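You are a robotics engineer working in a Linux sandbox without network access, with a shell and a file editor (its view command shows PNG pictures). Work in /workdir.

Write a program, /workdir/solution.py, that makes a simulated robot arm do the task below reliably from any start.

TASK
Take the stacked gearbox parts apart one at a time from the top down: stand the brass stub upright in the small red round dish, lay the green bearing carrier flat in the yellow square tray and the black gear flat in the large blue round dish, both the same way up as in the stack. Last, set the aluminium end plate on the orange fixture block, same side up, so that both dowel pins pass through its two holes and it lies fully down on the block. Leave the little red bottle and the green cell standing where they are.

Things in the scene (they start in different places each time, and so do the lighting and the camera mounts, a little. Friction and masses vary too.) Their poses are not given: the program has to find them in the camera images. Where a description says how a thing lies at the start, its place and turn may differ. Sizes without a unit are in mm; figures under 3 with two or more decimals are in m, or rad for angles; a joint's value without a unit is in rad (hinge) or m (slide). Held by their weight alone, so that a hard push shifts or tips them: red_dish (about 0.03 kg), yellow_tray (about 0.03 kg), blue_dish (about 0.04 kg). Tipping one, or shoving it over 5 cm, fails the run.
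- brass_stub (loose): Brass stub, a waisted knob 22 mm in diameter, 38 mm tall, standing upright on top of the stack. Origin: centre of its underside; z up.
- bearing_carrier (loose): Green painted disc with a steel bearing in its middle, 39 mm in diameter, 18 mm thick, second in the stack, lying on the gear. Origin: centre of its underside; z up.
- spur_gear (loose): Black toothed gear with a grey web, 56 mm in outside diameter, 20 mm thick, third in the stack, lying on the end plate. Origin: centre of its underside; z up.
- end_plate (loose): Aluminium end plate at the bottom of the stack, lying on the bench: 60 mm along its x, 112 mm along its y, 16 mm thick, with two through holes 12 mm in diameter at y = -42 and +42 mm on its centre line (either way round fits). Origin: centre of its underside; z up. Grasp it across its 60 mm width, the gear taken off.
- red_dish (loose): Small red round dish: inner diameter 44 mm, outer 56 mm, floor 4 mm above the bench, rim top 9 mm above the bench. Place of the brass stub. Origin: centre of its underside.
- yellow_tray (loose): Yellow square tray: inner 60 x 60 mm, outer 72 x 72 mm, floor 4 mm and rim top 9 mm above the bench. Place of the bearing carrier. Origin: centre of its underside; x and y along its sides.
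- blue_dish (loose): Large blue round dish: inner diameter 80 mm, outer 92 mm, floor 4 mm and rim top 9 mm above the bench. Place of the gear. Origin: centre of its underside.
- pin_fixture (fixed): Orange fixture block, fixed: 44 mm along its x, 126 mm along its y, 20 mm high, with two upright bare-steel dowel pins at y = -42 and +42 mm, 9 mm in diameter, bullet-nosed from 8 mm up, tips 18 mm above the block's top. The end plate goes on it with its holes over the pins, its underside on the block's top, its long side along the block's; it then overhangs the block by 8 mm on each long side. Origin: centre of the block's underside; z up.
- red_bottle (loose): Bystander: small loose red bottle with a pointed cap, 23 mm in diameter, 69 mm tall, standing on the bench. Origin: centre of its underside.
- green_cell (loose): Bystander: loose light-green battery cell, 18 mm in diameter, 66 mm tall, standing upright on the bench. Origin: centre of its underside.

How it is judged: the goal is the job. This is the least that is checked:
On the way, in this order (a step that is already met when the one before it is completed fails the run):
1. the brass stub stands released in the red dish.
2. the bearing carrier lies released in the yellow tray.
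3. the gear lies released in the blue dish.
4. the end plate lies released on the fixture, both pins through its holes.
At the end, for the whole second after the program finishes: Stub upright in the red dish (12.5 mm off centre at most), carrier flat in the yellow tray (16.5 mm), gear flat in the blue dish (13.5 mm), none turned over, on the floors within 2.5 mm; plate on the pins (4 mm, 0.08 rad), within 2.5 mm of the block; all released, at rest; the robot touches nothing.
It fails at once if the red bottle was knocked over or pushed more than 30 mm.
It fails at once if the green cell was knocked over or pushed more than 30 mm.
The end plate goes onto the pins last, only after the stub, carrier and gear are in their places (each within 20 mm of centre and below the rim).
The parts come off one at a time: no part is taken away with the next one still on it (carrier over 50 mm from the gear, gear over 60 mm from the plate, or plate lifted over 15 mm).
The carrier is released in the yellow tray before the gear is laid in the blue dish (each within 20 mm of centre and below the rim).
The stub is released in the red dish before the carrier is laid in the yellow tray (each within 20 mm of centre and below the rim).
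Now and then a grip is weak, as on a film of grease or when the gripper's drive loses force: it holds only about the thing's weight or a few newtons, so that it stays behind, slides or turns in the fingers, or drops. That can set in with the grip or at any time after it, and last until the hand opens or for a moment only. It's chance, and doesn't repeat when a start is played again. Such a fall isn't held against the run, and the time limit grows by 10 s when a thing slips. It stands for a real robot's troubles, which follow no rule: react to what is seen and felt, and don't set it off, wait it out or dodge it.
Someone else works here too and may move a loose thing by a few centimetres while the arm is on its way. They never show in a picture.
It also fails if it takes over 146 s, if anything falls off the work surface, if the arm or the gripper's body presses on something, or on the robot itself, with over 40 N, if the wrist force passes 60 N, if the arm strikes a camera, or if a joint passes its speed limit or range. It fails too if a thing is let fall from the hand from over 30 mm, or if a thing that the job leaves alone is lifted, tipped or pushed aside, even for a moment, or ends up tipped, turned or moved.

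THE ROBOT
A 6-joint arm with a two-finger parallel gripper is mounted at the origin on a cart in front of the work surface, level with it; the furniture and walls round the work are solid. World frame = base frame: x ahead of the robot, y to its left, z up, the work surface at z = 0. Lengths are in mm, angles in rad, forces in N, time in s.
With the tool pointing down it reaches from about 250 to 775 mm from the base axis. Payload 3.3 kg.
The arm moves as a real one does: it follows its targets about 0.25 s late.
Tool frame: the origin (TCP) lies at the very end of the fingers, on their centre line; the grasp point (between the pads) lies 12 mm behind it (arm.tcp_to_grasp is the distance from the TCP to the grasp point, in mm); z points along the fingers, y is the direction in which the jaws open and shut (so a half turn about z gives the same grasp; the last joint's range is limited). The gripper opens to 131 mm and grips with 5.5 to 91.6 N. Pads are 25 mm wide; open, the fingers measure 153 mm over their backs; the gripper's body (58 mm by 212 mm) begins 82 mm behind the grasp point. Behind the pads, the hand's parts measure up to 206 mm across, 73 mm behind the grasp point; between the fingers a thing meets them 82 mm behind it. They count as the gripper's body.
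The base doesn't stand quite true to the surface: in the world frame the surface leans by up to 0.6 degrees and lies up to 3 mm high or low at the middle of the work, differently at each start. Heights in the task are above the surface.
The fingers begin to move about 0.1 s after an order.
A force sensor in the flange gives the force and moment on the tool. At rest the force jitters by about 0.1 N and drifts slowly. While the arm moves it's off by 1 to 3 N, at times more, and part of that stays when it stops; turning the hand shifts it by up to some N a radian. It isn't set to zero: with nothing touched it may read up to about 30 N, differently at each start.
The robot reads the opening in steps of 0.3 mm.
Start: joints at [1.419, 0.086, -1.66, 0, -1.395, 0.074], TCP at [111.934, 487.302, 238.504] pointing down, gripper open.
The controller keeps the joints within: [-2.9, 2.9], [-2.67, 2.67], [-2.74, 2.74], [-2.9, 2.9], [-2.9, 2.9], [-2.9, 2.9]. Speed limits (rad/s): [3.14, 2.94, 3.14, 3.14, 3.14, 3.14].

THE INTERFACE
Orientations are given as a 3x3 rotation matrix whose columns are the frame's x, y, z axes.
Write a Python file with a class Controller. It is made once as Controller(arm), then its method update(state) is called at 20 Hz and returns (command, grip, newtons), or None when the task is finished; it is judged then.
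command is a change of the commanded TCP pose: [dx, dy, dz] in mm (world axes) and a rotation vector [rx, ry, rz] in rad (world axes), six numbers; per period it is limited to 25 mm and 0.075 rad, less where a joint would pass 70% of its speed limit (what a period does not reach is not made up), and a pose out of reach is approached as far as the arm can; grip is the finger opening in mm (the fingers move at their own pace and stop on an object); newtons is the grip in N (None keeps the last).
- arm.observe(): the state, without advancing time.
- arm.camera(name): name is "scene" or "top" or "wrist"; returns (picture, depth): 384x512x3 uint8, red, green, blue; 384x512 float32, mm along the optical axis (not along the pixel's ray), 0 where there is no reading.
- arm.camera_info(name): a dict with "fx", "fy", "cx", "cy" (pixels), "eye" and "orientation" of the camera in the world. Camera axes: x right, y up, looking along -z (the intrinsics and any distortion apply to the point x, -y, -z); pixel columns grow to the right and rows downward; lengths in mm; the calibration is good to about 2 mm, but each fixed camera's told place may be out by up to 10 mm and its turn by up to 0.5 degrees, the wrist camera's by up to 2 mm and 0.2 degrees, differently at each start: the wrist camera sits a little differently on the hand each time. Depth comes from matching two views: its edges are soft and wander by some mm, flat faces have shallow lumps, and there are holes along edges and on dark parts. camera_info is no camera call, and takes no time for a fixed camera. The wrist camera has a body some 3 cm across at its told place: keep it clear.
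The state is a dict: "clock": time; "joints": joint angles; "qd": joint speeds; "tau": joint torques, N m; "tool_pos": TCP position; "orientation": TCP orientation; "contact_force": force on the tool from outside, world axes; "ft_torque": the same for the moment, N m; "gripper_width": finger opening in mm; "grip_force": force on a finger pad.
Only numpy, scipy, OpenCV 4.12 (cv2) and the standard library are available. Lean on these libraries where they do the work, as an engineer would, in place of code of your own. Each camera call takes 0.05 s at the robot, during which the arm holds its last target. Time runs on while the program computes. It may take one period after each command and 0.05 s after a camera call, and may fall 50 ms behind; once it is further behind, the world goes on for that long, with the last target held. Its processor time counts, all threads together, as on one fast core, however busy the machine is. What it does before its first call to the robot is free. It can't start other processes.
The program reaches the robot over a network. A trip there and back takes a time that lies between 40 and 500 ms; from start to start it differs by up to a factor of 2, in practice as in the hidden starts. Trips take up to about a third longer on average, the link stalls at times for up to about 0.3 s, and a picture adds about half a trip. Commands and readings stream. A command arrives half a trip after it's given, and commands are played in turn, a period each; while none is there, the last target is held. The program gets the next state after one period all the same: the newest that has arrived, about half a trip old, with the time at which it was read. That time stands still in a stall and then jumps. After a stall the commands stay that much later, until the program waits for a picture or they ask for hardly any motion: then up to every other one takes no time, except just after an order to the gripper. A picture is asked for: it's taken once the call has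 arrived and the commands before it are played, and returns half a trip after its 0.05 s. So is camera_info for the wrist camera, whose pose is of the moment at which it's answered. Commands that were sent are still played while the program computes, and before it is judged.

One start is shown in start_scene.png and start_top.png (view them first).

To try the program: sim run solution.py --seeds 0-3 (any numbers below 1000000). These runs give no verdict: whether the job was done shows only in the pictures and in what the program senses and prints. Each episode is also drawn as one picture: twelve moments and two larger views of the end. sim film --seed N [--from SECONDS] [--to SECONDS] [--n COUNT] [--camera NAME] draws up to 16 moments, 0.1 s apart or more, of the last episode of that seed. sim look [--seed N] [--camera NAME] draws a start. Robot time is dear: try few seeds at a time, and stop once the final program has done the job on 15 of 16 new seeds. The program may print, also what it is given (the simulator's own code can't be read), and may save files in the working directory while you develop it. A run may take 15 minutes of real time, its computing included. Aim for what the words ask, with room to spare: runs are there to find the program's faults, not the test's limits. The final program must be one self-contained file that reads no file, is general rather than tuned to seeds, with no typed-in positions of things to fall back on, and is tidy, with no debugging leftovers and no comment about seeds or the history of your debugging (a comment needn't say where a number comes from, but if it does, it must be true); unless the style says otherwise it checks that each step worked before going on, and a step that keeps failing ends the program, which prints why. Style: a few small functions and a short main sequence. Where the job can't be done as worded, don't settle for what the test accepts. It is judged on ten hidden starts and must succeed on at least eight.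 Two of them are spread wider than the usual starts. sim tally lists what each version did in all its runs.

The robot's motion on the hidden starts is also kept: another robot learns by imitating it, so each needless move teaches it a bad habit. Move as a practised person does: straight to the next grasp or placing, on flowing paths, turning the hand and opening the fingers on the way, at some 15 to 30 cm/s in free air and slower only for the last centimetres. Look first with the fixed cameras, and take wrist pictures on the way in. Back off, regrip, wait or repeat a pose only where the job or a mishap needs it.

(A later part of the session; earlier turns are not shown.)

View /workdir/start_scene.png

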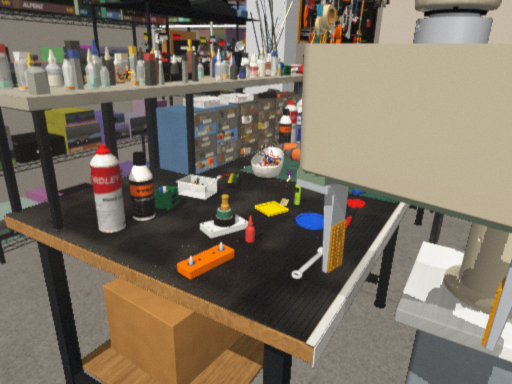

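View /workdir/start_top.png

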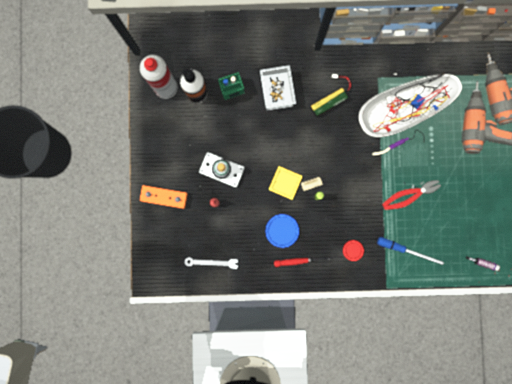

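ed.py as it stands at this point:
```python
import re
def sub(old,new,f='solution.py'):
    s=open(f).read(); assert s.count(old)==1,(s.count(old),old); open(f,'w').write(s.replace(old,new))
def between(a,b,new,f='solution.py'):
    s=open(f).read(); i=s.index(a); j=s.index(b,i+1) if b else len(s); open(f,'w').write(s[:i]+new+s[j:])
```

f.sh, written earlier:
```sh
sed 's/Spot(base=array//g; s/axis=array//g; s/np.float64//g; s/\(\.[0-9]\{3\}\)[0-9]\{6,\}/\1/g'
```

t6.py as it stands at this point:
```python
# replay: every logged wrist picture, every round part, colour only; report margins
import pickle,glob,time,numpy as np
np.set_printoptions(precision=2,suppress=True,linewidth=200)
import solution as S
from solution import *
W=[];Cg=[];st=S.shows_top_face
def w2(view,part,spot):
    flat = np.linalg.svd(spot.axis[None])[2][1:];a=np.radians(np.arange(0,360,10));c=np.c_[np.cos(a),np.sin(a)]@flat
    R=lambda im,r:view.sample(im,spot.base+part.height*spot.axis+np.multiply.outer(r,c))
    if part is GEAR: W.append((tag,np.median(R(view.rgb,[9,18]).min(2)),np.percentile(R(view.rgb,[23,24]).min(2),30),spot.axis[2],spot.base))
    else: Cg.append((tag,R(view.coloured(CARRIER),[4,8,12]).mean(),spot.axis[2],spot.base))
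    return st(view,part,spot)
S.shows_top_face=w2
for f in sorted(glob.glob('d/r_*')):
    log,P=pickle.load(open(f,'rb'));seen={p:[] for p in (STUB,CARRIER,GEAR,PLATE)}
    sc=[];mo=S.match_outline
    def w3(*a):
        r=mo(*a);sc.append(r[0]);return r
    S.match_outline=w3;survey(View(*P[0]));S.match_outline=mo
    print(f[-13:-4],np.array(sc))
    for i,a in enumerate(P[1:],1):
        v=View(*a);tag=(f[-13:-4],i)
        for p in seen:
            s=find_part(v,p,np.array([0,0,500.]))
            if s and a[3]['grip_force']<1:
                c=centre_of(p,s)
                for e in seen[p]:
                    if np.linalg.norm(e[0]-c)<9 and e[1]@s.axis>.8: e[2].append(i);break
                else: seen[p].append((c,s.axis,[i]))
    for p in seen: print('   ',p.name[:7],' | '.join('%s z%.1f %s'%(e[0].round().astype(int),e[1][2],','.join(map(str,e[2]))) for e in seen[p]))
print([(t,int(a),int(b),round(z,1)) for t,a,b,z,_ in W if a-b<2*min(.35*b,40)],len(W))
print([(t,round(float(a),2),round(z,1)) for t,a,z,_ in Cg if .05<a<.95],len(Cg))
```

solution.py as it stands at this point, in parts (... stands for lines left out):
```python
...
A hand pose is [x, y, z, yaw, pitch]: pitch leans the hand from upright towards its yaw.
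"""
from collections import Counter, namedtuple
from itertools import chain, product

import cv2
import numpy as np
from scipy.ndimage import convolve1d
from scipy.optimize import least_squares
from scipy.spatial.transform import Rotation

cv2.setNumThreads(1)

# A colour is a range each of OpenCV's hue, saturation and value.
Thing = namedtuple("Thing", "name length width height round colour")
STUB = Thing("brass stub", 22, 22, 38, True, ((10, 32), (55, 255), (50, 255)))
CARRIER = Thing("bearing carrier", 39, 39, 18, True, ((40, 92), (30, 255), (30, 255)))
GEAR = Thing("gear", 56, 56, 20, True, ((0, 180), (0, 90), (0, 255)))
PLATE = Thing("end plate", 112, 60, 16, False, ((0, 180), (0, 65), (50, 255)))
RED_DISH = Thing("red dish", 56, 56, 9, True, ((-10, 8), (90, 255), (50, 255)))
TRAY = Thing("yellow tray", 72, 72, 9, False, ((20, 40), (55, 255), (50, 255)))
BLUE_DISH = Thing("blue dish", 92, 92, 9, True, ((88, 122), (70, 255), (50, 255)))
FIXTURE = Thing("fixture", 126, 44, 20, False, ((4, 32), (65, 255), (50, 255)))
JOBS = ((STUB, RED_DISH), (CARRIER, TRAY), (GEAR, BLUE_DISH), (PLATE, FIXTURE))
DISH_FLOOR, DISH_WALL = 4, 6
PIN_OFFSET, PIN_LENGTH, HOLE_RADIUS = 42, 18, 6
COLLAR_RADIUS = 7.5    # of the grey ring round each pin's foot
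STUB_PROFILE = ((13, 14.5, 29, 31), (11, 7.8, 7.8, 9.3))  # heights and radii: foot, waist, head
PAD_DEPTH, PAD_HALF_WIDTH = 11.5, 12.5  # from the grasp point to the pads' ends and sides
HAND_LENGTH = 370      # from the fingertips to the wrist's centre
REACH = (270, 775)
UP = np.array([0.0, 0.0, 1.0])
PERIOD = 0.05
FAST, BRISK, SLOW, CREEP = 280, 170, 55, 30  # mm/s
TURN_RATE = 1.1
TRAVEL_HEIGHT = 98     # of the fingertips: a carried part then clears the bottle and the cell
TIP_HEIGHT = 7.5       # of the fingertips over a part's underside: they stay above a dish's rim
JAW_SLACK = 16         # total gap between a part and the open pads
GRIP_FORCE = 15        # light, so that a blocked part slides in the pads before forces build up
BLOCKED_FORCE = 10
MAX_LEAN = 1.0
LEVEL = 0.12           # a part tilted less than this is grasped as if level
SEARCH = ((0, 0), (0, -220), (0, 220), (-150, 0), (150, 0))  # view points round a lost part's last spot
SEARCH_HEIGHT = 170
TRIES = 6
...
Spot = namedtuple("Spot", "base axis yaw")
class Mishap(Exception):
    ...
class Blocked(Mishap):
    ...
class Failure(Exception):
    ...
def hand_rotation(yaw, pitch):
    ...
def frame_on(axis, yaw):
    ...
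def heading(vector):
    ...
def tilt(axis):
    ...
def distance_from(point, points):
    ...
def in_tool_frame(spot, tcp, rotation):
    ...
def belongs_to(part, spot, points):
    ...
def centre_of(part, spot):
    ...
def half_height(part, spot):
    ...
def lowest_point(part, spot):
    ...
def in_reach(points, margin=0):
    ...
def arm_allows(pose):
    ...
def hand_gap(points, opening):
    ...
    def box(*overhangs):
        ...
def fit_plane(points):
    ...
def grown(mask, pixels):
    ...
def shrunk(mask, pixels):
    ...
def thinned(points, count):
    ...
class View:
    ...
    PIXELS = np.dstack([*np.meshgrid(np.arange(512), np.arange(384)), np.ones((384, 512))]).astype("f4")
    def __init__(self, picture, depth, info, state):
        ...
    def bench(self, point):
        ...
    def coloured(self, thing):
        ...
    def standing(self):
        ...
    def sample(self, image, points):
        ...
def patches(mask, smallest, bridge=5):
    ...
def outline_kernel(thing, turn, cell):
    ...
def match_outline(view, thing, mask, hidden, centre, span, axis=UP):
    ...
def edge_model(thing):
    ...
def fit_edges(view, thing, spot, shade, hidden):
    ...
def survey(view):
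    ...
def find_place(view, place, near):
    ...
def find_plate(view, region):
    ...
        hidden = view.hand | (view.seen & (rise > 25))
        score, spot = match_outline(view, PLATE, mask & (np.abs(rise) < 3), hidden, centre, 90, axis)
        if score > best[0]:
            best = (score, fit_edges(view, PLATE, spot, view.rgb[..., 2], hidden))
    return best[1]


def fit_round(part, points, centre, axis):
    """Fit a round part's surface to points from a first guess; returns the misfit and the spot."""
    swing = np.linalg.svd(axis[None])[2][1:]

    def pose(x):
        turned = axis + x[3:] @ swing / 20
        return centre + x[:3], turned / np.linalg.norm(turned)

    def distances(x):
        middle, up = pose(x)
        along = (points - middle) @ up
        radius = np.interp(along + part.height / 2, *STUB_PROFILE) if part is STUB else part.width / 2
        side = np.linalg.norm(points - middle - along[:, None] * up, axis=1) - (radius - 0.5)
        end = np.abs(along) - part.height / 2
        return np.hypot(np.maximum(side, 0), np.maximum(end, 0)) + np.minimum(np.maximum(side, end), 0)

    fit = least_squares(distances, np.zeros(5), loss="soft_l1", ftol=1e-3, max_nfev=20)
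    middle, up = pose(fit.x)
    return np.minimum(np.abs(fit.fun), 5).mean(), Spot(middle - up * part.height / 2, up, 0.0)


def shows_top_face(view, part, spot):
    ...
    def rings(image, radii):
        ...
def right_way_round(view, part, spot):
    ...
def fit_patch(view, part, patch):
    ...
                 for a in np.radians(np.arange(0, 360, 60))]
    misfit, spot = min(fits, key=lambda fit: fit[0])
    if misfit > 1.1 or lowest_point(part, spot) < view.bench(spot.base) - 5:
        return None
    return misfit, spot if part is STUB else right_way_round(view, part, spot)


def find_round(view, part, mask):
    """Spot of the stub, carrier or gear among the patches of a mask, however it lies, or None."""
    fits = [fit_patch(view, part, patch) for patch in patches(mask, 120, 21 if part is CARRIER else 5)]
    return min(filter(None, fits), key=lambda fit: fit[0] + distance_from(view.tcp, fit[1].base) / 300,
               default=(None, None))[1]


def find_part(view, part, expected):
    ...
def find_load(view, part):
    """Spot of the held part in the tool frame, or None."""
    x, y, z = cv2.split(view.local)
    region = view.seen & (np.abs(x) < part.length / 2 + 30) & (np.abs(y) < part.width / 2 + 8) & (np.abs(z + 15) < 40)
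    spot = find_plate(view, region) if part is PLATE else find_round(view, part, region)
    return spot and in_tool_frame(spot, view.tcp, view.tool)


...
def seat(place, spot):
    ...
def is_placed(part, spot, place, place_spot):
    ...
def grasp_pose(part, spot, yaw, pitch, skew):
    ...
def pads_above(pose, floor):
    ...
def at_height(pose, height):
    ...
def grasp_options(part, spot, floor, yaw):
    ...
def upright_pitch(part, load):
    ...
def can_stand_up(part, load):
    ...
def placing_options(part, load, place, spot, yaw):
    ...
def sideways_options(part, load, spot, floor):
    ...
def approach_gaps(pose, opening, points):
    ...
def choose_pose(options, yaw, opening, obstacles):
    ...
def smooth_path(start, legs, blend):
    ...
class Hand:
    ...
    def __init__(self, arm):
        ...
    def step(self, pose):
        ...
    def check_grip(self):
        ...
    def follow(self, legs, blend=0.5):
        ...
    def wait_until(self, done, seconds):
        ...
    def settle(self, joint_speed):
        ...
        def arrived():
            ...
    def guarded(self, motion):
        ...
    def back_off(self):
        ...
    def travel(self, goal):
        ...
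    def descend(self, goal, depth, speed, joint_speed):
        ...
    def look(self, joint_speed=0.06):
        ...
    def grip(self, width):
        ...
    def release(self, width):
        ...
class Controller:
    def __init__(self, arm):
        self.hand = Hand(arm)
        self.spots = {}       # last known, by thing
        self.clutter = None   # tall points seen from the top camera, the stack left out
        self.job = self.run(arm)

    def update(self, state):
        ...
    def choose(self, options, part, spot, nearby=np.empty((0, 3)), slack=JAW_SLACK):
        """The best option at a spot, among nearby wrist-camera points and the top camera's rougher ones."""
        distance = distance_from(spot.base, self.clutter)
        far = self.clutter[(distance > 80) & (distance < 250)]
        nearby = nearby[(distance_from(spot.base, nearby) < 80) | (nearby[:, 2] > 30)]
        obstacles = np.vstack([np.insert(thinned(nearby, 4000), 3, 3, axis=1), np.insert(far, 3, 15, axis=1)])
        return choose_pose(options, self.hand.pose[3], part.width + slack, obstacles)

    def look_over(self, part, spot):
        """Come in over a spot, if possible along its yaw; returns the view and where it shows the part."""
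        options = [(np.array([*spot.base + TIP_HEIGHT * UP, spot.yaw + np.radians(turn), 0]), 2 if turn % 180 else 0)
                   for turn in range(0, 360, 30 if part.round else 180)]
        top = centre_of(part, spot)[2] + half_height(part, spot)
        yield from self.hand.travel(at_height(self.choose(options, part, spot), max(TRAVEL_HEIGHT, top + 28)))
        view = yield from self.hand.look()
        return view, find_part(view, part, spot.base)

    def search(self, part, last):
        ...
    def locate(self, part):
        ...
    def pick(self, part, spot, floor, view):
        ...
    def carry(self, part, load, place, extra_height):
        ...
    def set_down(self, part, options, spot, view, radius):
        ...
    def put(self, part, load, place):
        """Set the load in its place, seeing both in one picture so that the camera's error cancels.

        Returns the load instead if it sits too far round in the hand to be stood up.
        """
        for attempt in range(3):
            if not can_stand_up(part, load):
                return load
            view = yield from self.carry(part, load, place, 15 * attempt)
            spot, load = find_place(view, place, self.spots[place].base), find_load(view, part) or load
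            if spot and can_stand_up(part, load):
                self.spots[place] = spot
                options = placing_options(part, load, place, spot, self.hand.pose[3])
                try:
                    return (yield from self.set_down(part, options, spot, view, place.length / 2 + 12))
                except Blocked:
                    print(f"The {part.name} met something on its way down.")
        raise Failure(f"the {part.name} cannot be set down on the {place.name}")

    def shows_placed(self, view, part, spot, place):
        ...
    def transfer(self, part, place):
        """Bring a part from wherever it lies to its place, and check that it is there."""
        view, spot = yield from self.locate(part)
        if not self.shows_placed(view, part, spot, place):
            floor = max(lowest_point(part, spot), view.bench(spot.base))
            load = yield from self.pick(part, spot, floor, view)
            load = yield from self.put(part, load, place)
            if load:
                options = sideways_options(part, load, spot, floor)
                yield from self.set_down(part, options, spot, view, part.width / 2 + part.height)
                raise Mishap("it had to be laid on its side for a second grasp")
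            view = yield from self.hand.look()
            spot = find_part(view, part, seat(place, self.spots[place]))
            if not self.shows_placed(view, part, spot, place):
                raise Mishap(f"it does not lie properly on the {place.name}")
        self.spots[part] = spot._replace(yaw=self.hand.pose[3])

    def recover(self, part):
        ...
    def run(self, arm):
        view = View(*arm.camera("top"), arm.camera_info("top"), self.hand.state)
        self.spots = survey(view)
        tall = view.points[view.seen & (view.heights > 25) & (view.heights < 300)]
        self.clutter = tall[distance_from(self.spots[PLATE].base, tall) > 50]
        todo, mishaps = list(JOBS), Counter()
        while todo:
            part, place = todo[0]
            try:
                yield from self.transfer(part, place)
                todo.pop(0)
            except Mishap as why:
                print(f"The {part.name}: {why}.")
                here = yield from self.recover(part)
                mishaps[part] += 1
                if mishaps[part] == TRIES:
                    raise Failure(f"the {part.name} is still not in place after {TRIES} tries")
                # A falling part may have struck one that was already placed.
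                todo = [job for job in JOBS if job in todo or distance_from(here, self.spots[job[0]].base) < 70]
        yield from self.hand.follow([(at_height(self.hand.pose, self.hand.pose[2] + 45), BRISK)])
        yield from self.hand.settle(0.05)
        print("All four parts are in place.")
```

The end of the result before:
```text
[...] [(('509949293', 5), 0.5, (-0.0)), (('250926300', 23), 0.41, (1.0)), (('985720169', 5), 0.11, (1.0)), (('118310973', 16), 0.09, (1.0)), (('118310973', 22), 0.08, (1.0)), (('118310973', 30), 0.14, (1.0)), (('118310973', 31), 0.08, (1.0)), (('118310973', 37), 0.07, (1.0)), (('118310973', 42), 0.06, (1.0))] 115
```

```bash
cd /workdir; python3 - <<'E'
from ed import *
between("def fit_round","def find_round",'''def radius_at(part, height):
    return np.interp(height, *STUB_PROFILE) if part is STUB else np.full(np.shape(height), part.width / 2)


def circle_round(axis):
    """Unit vectors square to an axis, every 10 degrees."""
    angles = np.radians(np.arange(0, 360, 10))
    return np.column_stack([np.cos(angles), np.sin(angles)]) @ null_space(axis[None]).T


def turned_over(part, spot):
    return Spot(spot.base + part.height * spot.axis, -spot.axis, spot.yaw)


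def fit_round(part, points, centre, axis):
    """Fit a round part's surface to points from a first guess; returns the misfit and the spot."""
    swing = null_space(axis[None])

    def pose(x):
        turned = axis + swing @ x[3:] / 20
        return centre + x[:3], turned / np.linalg.norm(turned)

    def distances(x):
        middle, up = pose(x)
        along = (points - middle) @ up
        radial = np.linalg.norm(points - middle - along[:, None] * up, axis=1)
        side, end = radial - radius_at(part, along + part.height / 2) + 0.5, np.abs(along) - part.height / 2
        return np.hypot(np.maximum(side, 0), np.maximum(end, 0)) + np.minimum(np.maximum(side, end), 0)

    fit = least_squares(distances, np.zeros(5), loss="soft_l1", ftol=1e-3, max_nfev=20)
    middle, up = pose(fit.x)
    return np.minimum(np.abs(fit.fun), 5).mean(), Spot(middle - up * part.height / 2, up, 0.0)


def share_seen(view, part, spot):
    """How much of a round part's surface, where it faces the camera, is really there in the depth image."""
    circle, sight = circle_round(spot.axis), view.eye - spot.base
    sight /= np.linalg.norm(sight)
    end = part.height * (spot.axis @ sight > 0)
    side = [(spot.base + h * spot.axis + radius_at(part, h) * circle, circle @ sight)
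            for h in np.linspace(0.1, 0.9, 5) * part.height]
    face = [(spot.base + end * spot.axis + share * radius_at(part, end) * circle, np.full(len(circle), abs(spot.axis @ sight)))
            for share in (0.4, 0.7, 0.85)]
    points, facing = map(np.array, zip(*side, *face))
    counted = (facing > 0.5) & (view.sample(view.seen, points) > 0.99)
    there = np.linalg.norm(view.sample(view.points, points) - points, axis=2) < 3
    return np.sum(there & counted) / max(counted.sum(), 20)


def shows_top_face(view, part, spot):
    """Whether the face at a disc's axis end is its top, with the steel bearing or the pale web."""
    def rings(image, radii):
        return view.sample(image, spot.base + part.height * spot.axis + np.multiply.outer(radii, circle_round(spot.axis)))

    if part is CARRIER:
        return rings(view.coloured(CARRIER), [4, 8, 12]).mean() < 0.35
    web = np.median(rings(view.rgb, [9, 18]).min(axis=2))
    teeth = np.percentile(rings(view.rgb, [23, 24]).min(axis=2), 30)
    return web - teeth > min(0.25 * teeth, 30)


def fit_patch(view, part, patch):
    """Misfit and spot of a round part on a patch of the view, or None if the patch is no such part.

    A disc has the same shape either way up, so its axis is taken to point towards the camera.
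    """
    points = thinned(view.points[shrunk(patch, 2) & view.seen & (view.heights > 11)], 300)
    if len(points) < 50 or part is STUB and np.percentile(view.hsv[patch, 0], 25) > 29:  # the cell is greener
        return None
    middle, top = points.mean(axis=0), np.percentile(points[:, 2], 90)
    extent = 2 * np.percentile(distance_from(middle, points), 95)
    if not (0.62 * part.width < extent < 1.2 * np.hypot(part.width, part.height) and in_reach(middle, 15)):
        return None
    crown = points[points[:, 2] > top - 3].mean(axis=0)
    fits = [fit_round(part, points, crown - UP * part.height / 2, UP)]
    if fits[0][0] > 0.75 or tilt(fits[0][1].axis) > 0.2 or part is STUB and extent > 26:
        centre = np.array([*middle[:2], top - part.width / 2])
        fits += [fit_round(part, points, centre, axis) for axis in circle_round(UP)[::6]]
    misfit, spot = min(fits, key=lambda fit: fit[0])
    if misfit > 1.1 or lowest_point(part, spot) < view.bench(spot.base) - 5 or share_seen(view, part, spot) < 0.7:
        return None
    return misfit, turned_over(part, spot) if part is not STUB and spot.axis @ (view.eye - spot.base) < 0 else spot


''')
sub("from scipy.ndimage","from scipy.linalg import null_space\nfrom scipy.ndimage")
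sub('''    """Spot of the held part in the tool frame, or None."""''','''    """Spot of the held part, or None."""''')
sub('''    spot = find_plate(view, region) if part is PLATE else find_round(view, part, region)
    return spot and in_tool_frame(spot, view.tcp, view.tool)
''','''    return find_plate(view, region) if part is PLATE else find_round(view, part, region)
''')
sub('''    def look_over(''','''    def right_way_round(self, view, part, spot):
        """The spot, turned over if a disc shows its underside, as only a mishap can bring about."""
        if spot and self.mishaps and part in (CARRIER, GEAR) and not shows_top_face(view, part, spot):
            return turned_over(part, spot)
        return spot

    def look_over(''')
sub("return view, find_part(view, part, spot.base)","return view, self.right_way_round(view, part, find_part(view, part, spot.base))")
sub("spot = find_part(view, part, seat(place, self.spots[place]))","spot = self.right_way_round(view, part, find_part(view, part, seat(place, self.spots[place])))")
sub('''            spot, load = find_place(view, place, self.spots[place].base), find_load(view, part) or load
''','''            spot = find_place(view, place, self.spots[place].base)
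            held = self.right_way_round(view, part, find_load(view, part))
            load = in_tool_frame(held, view.tcp, view.tool) if held else load
''')
sub("        self.job = self.run(arm)","        self.mishaps = Counter()\n        self.job = self.run(arm)")
sub("todo, mishaps = list(JOBS), Counter()","todo = list(JOBS)")
sub("                mishaps[part] += 1\n                if mishaps[part]","                self.mishaps[part] += 1\n                if self.mishaps[part]")
sub("st=S.shows_top_face","""st=S.shows_top_face;ss=S.share_seen;LAST=[0];LOW=[]
def w5(v,p,s):
    r=ss(v,p,s)
    if r<.9: LOW.append('%s:%d %s %s z%.1f %.2f'%(*tag,p.name[:5],centre_of(p,s).round().astype(int),s.axis[2],r))
    return r
S.share_seen=w5""",'t6.py')
sub("            if s and a[3]","            if p.round and a[3]['grip_force']>1 and abs(a[3]['gripper_width']-p.width)<3 and not find_load(v,p): print('NO LOAD',tag)\n            if s and a[3]",'t6.py')
between("print([(t,int(a)",None,"print('\\n'.join(sorted(LOW,key=lambda l:l[-4:])))\n",'t6.py')
E
OMP_NUM_THREADS=1 python3 t6.py | sh f.sh | grep -v 'end pla'
```

```text
509949293 [0.56 0.77 0.72 0.84 0.74]
    brass s [582  41  72] z1.0 1 | [631 -81  21] z1.0 3,11
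    bearing [581  40  45] z1.0 3,4 | [ 581 -249   10] z1.0 6
    gear [582  40  25] z1.0 7,8 | [524 159  14] z1.0 10,11
588069273 [0.59 0.81 0.83 0.89 0.77]
    brass s [528 273  73] z1.0 1 | [555  34  23] z1.0 3
    bearing [525 272  45] z1.0 4
    gear 
677985570 [0.6  0.76 0.78 0.86 0.7 ]
    brass s [575  38  76] z1.0 1 | [492 -93  25] z1.0 3
    bearing [575  38  49] z1.0 4,5 | [438 212  17] z1.0 7
    gear [575  32  29] z1.0 8 | [ 591 -259   16] z1.0 10
070582151 [0.61 0.76 0.79 0.86 0.7 ]
    brass s [ 407 -253   68] z1.0 1,2 | [640 198  22] z1.0 4,12
    bearing [ 404 -252   39] z1.0 5,6 | [ 661 -146   12] z1.0 8,15
    gear [ 402 -253   21] z1.0 9,10 | [550 113  12] z1.0 12
250926300 [0.61 0.76 0.79 0.86 0.7 ]
    brass s [ 407 -254   68] z1.0 1,2,3 | [ 400 -246   60] z-0.0 4,5 | [640 200  22] z1.0 7,20
    bearing [ 403 -249   40] z1.0 8,9 | [ 406 -248   51] z-0.0 10,11 | [ 662 -145   11] z1.0 13,23
    gear [ 402 -253   22] z1.0 14,15,16 | [ 405 -252   39] z0.0 17,18 | [549 117  12] z1.0 20
985720169 [0.62 0.81 0.81 0.86 0.77]
    brass s [ 668 -123   75] z1.0 1 | [ 521 -259   27] z1.0 3
    bearing [ 670 -123   48] z1.0 4 | [705 128  17] z1.0 6
    gear [ 665 -124   29] z1.0 7 | [433 -53  19] z1.0 9
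034790314 [0.64 0.79 0.82 0.85 0.77]
    brass s [613 -79  71] z1.0 1 | [678  90  23] z1.0 3
    bearing [611 -77  44] z1.0 4 | [431 258  15] z1.0 6
    gear [614 -77  24] z1.0 7 | [429   1  13] z1.0 9,10
462969206 [0.64 0.82 0.85 0.86 0.78]
    brass s [585 -47  73] z1.0 1 | [402 228  24] z1.0 3
    bearing [587 -48  46] z1.0 4 | [ 448 -308   16] z1.0 6
    gear [585 -48  27] z1.0 7 | [591 161  15] z1.0 9
480811533 [0.6  0.77 0.79 0.86 0.76]
    brass s [510  92  75] z1.0 1 | [ 693 -132   24] z1.0 3
    bearing [508  95  47] z1.0 4 | [635 164  17] z1.0 6
    gear [506  90  28] z1.0 7 | [ 467 -166   14] z1.0 9,13
469873389 [0.63 0.76 0.78 0.85 0.74]
    brass s [ 641 -125   72] z1.0 1 | [ 366 -298   23] z1.0 3
    bearing [ 642 -125   44] z1.0 4 | [650  96  13] z1.0 6
    gear [ 640 -129   25] z1.0 7 | [469 101  14] z1.0 9
686200374 [0.61 0.84 0.82 0.88 0.75]
    brass s [419 232  73] z1.0 1 | [624 104  22] z1.0 3,9
    bearing [416 234  45] z1.0 4 | [ 528 -274   15] z1.0 6
    gear [416 234  26] z1.0 7 | [512  38  14] z1.0 9
636479490 [0.6  0.83 0.82 0.84 0.75]
    brass s [575  99  75] z1.0 1 | [622  29  13] z-0.0 2,3 | [622  27  14] z-0.0 4,5 | [566 -75  27] z1.0 7,9
    bearing [574 102  48] z1.0 2,3,4,5,8 | [554  39  12] z1.0 9 | [ 453 -212   16] z1.0 11,20,21,23
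    gear [575 101  28] z1.0 9,12 | [675 -52  34] z0.7 13 | [697 -93  21] z1.0 14,15,16 | [670 -45  18] z1.0 18
704962406 [0.58 0.81 0.81 0.86 0.78]
    brass s [ 510 -137   70] z1.0 1 | [616 -46  20] z1.0 3,5,6,7,8,9,11
    bearing [ 508 -136   42] z1.0 4 | [ 638 -188   19] z0.0 6,7,8 | [ 641 -188   19] z-0.0 9 | [ 691 -142   12] z1.0 11,13
    gear [ 507 -137   23] z1.0 5,6,7,8,9,12,13 | [ 599 -265   35] z0.9 14 | [ 606 -265   12] z1.0 15
118310973 [0.54 0.74 0.79 0.84 0.76]
    brass s [ 468 -258   73] z1.0 1 | [656 112  12] z-0.0 3,4,5 | [654 107  11] z-0.0 6,7,9 | [711  71  23] z1.0 11,16,17,21,22,26,27,31,32,36,37,41,42 | [439 -75  13] z0.0 13 | [711  71  29] z-1.0 15
    bearing [ 466 -259   46] z1.0 12 | [ 497 -183   10] z1.0 13 | [580  84  14] z1.0 15,16,20,21,25,26,31,35,36,40,41,45 | [571  80  13] z1.0 30
    gear [ 412 -132   11] z1.0 1 | [ 467 -259   27] z1.0 13,18,23,28,33,38,43
118488119 [0.58 0.75 0.75 0.84 0.72]
    brass s [ 591 -191   73] z1.0 1 | [ 525 -297   23] z1.0 3,15 | [467  75  17] z0.1 14
    bearing [ 591 -189   46] z1.0 4 | [ 662 -139    9] z1.0 5,6 | [691 -10  14] z1.0 8,11,12,14,17,18
    gear [ 588 -193   27] z1.0 9 | [632   1  21] z1.0 11,12 | [563  -3  15] z1.0 14,16,17,18,21
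169505319 [0.61 0.83 0.84 0.86 0.77]
    brass s [506 158  72] z1.0 1 | [555  62  10] z0.0 2,3 | [551  72  11] z-0.0 4,5 | [598  45  22] z1.0 7,8,9,11,12,15,16,19,20,21,22
    bearing [502 158  46] z1.0 2,3,4,5,7,8,9 | [ 523 -101   19] z-0.0 11,12 | [ 600 -282   10] z1.0 14
    gear [501 159  26] z1.0 15 | [595 -79  14] z1.0 16 | [ 597 -137   12] z1.0 18
462969206:4 brass [ 593 -192   17] z-0.4 0.00
462969206:5 brass [ 446 -295  100] z-1.0 0.00
462969206:7 brass [ 596 -189   14] z-0.3 0.00
469873389:2 brass [ 447 -164   13] z0.4 0.00
118488119:18 brass [451  16  24] z0.2 0.02
169505319:2 brass [505  -2  17] z0.4 0.02
169505319:19 brass [504   6  15] z-0.3 0.06
704962406:12 brass [613 -47  17] z1.0 0.15
118310973:40 brass [578  95  15] z-0.1 0.18
704962406:16 brass [619 -43  25] z-0.9 0.20
588069273:2 brass [697 -47  12] z-0.1 0.26
677985570:5 brass [701 -43  20] z0.6 0.28
250926300:23 brass [558 -77  12] z-0.2 0.30
480811533:8 brass [561 -31  17] z-0.3 0.30
704962406:4 brass [613 -47  19] z1.0 0.30
704962406:13 brass [613 -45  18] z1.0 0.30
469873389:8 gear [463 -61  10] z1.0 0.31
250926300:4 gear [ 379 -250   39] z0.5 0.32
677985570:13 brass [ 678 -131   15] z-0.0 0.33
070582151:2 gear [ 523 -173    7] z1.0 0.34
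480811533:8 gear [545   4  11] z1.0 0.34
118488119:12 brass [650   6  24] z0.4 0.34
985720169:5 beari [686 111  98] z1.0 0.35
118310973:21 brass [579  74  17] z-0.3 0.35
118488119:8 gear [691  -9  13] z1.0 0.36
704962406:21 brass [490 151   9] z0.0 0.38
250926300:22 gear [ 661 -145    9] z1.0 0.40
480811533:2 brass [613 -62  14] z0.4 0.40
480811533:13 brass [596 -70  15] z-0.1 0.40
686200374:12 brass [ 668 -156   13] z-0.0 0.40
704962406:16 gear [ 609 -246   12] z1.0 0.40
677985570:7 gear [437 213  16] z1.0 0.41
070582151:15 brass [556 -75  10] z0.0 0.43
118310973:36 brass [585  71  15] z0.2 0.43
034790314:6 gear [433 260  14] z1.0 0.45
704962406:14 gear [ 701 -358   29] z-0.2 0.45
070582151:8 gear [ 664 -149   11] z1.0 0.47
704962406:2 brass [505 130  10] z0.1 0.47
677985570:5 brass [677 -17  15] z0.2 0.48
469873389:6 gear [650  93  12] z1.0 0.48
070582151:7 brass [570 -82  11] z0.2 0.49
462969206:6 gear [ 451 -311   15] z1.0 0.49
118488119:14 gear [689  -5  13] z1.0 0.49
169505319:13 gear [ 598 -276  119] z0.7 0.50
462969206:5 beari [ 426 -301   91] z0.1 0.52
118310973:18 brass [ 399 -128   12] z-0.1 0.52
118310973:41 brass [591  72  16] z-0.1 0.52
480811533:6 gear [643 165  16] z1.0 0.53
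118488119:19 gear [570 -12  15] z1.0 0.54
509949293:5 beari [ 586 -257   89] z0.1 0.55
686200374:2 brass [645 -48  15] z-0.3 0.55
118310973:33 brass [ 399 -132   12] z0.2 0.55
034790314:5 beari [436 245  90] z0.1 0.56
462969206:10 brass [ 596 -206   13] z-0.4 0.56
480811533:5 beari [626 161  90] z-0.1 0.56
686200374:6 brass [ 539 -266   16] z-0.0 0.56
118310973:42 beari [580  73  15] z1.0 0.56
636479490:10 beari [ 453 -216   90] z-0.1 0.57
704962406:15 gear [ 713 -361   45] z1.0 0.57
118310973:43 brass [ 400 -134   13] z0.2 0.57
118488119:7 gear [697 -17  97] z1.0 0.57
118310973:14 gear [585  96  98] z1.0 0.58
034790314:5 gear [440 261  98] z1.0 0.59
588069273:5 gear [ 661 -240   97] z1.0 0.60
677985570:6 gear [451 217  96] z1.0 0.60
636479490:7 brass [ 562 -199   18] z0.2 0.60
677985570:8 brass [701 -46  18] z0.5 0.62
480811533:5 gear [627 160  99] z1.0 0.62
469873389:5 gear [640  83  98] z1.0 0.62
686200374:5 gear [ 543 -272   98] z1.0 0.62
118310973:16 brass [576  73  16] z0.2 0.62
677985570:6 beari [445 203  88] z0.1 0.63
469873389:8 brass [456 -51  14] z-0.3 0.64
636479490:10 gear [ 455 -216   98] z1.0 0.64
070582151:7 gear [ 647 -159   97] z1.0 0.65
118310973:14 beari [590 105  90] z0.2 0.65
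118310973:26 brass [587  74  15] z0.2 0.65
588069273:5 beari [ 650 -240   90] z-0.2 0.67
462969206:5 gear [ 441 -302   99] z1.0 0.67
118310973:15 brass [584  75  16] z0.2 0.67
118310973:22 beari [578  76  15] z1.0 0.67
118310973:31 brass [587  76  15] z0.2 0.67
118310973:37 beari [576  77  15] z1.0 0.69
636479490:22 beari [ 450 -215   17] z1.0 0.70
118310973:30 beari [571  80  13] z1.0 0.70
118488119:14 brass [467  75  17] z0.1 0.71
704962406:8 beari [ 640 -186   17] z-0.0 0.72
070582151:11 brass [547 -77  11] z-0.1 0.73
704962406:6 brass [614 -49  21] z1.0 0.75
118310973:26 beari [582  78  13] z1.0 0.77
118310973:22 brass [710  70  24] z1.0 0.78
636479490:2 brass [ 564 -198   19] z-0.2 0.79
118310973:13 brass [439 -75  13] z0.0 0.79
118310973:45 beari [582  84  14] z1.0 0.79
704962406:9 beari [ 641 -188   19] z-0.0 0.80
118310973:25 beari [582  82  13] z1.0 0.80
118310973:16 beari [579  79  14] z1.0 0.81
169505319:16 brass [598  46  21] z1.0 0.81
704962406:6 beari [ 638 -188   19] z-0.0 0.82
509949293:5 beari [ 594 -242   90] z-0.1 0.83
509949293:11 brass [630 -83  21] z1.0 0.83
118310973:4 brass [655 107  10] z-0.1 0.83
118310973:14 brass [711  72  23] z1.0 0.83
118310973:20 beari [581  83  13] z1.0 0.83
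118310973:31 beari [581  79  13] z1.0 0.83
169505319:11 beari [ 523 -101   19] z0.0 0.83
169505319:12 beari [ 524 -102   17] z-0.0 0.83
509949293:1 brass [582  41  72] z1.0 0.84
704962406:7 beari [ 640 -186   16] z0.0 0.84
118310973:21 brass [713  72  23] z1.0 0.84
250926300:5 brass [ 400 -245   60] z-0.0 0.85
118310973:21 beari [578  82  13] z1.0 0.85
169505319:11 brass [598  45  23] z1.0 0.85
704962406:3 brass [498  36   7] z0.0 0.86
118310973:1 gear [ 412 -132   11] z1.0 0.86
118310973:31 brass [713  71  23] z1.0 0.86
118310973:35 beari [581  83  13] z1.0 0.86
169505319:2 brass [555  62  10] z0.0 0.86
169505319:12 brass [599  45  21] z1.0 0.86
118310973:16 brass [711  71  25] z1.0 0.87
118310973:36 beari [583  87  13] z1.0 0.87
118310973:37 brass [711  70  24] z1.0 0.87
118310973:42 brass [711  70  25] z1.0 0.87
169505319:5 brass [551  71  10] z-0.0 0.87
250926300:6 brass [655 163 122] z0.8 0.88
636479490:16 gear [ 696 -100   20] z1.0 0.88
704962406:9 brass [614 -47  21] z1.0 0.88
118310973:5 brass [656 105  11] z-0.1 0.88
118310973:9 brass [655 107   9] z-0.0 0.88
118310973:10 brass [714  74 121] z0.8 0.88
118310973:10 brass [714  74 121] z0.8 0.88
118310973:40 beari [581  84  13] z1.0 0.88
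118488119:12 gear [631   1  20] z1.0 0.88
118488119:21 gear [555  -3  15] z1.0 0.88
034790314:1 brass [613 -79  71] z1.0 0.89
462969206:1 brass [585 -47  73] z1.0 0.89
169505319:16 gear [595 -79  14] z1.0 0.89
686200374:7 gear [416 234  26] z1.0 0.90
118310973:26 brass [713  71  24] z1.0 0.90
118310973:27 brass [711  70  25] z1.0 0.90
118310973:32 brass [710  71  25] z1.0 0.90
118310973:41 brass [713  71  23] z1.0 0.90
118310973:41 beari [580  82  13] z1.0 0.90
118488119:15 brass [ 521 -299   23] z1.0 0.90
169505319:20 brass [599  44  22] z1.0 0.90
169505319:21 brass [603  46  22] z1.0 0.90
```

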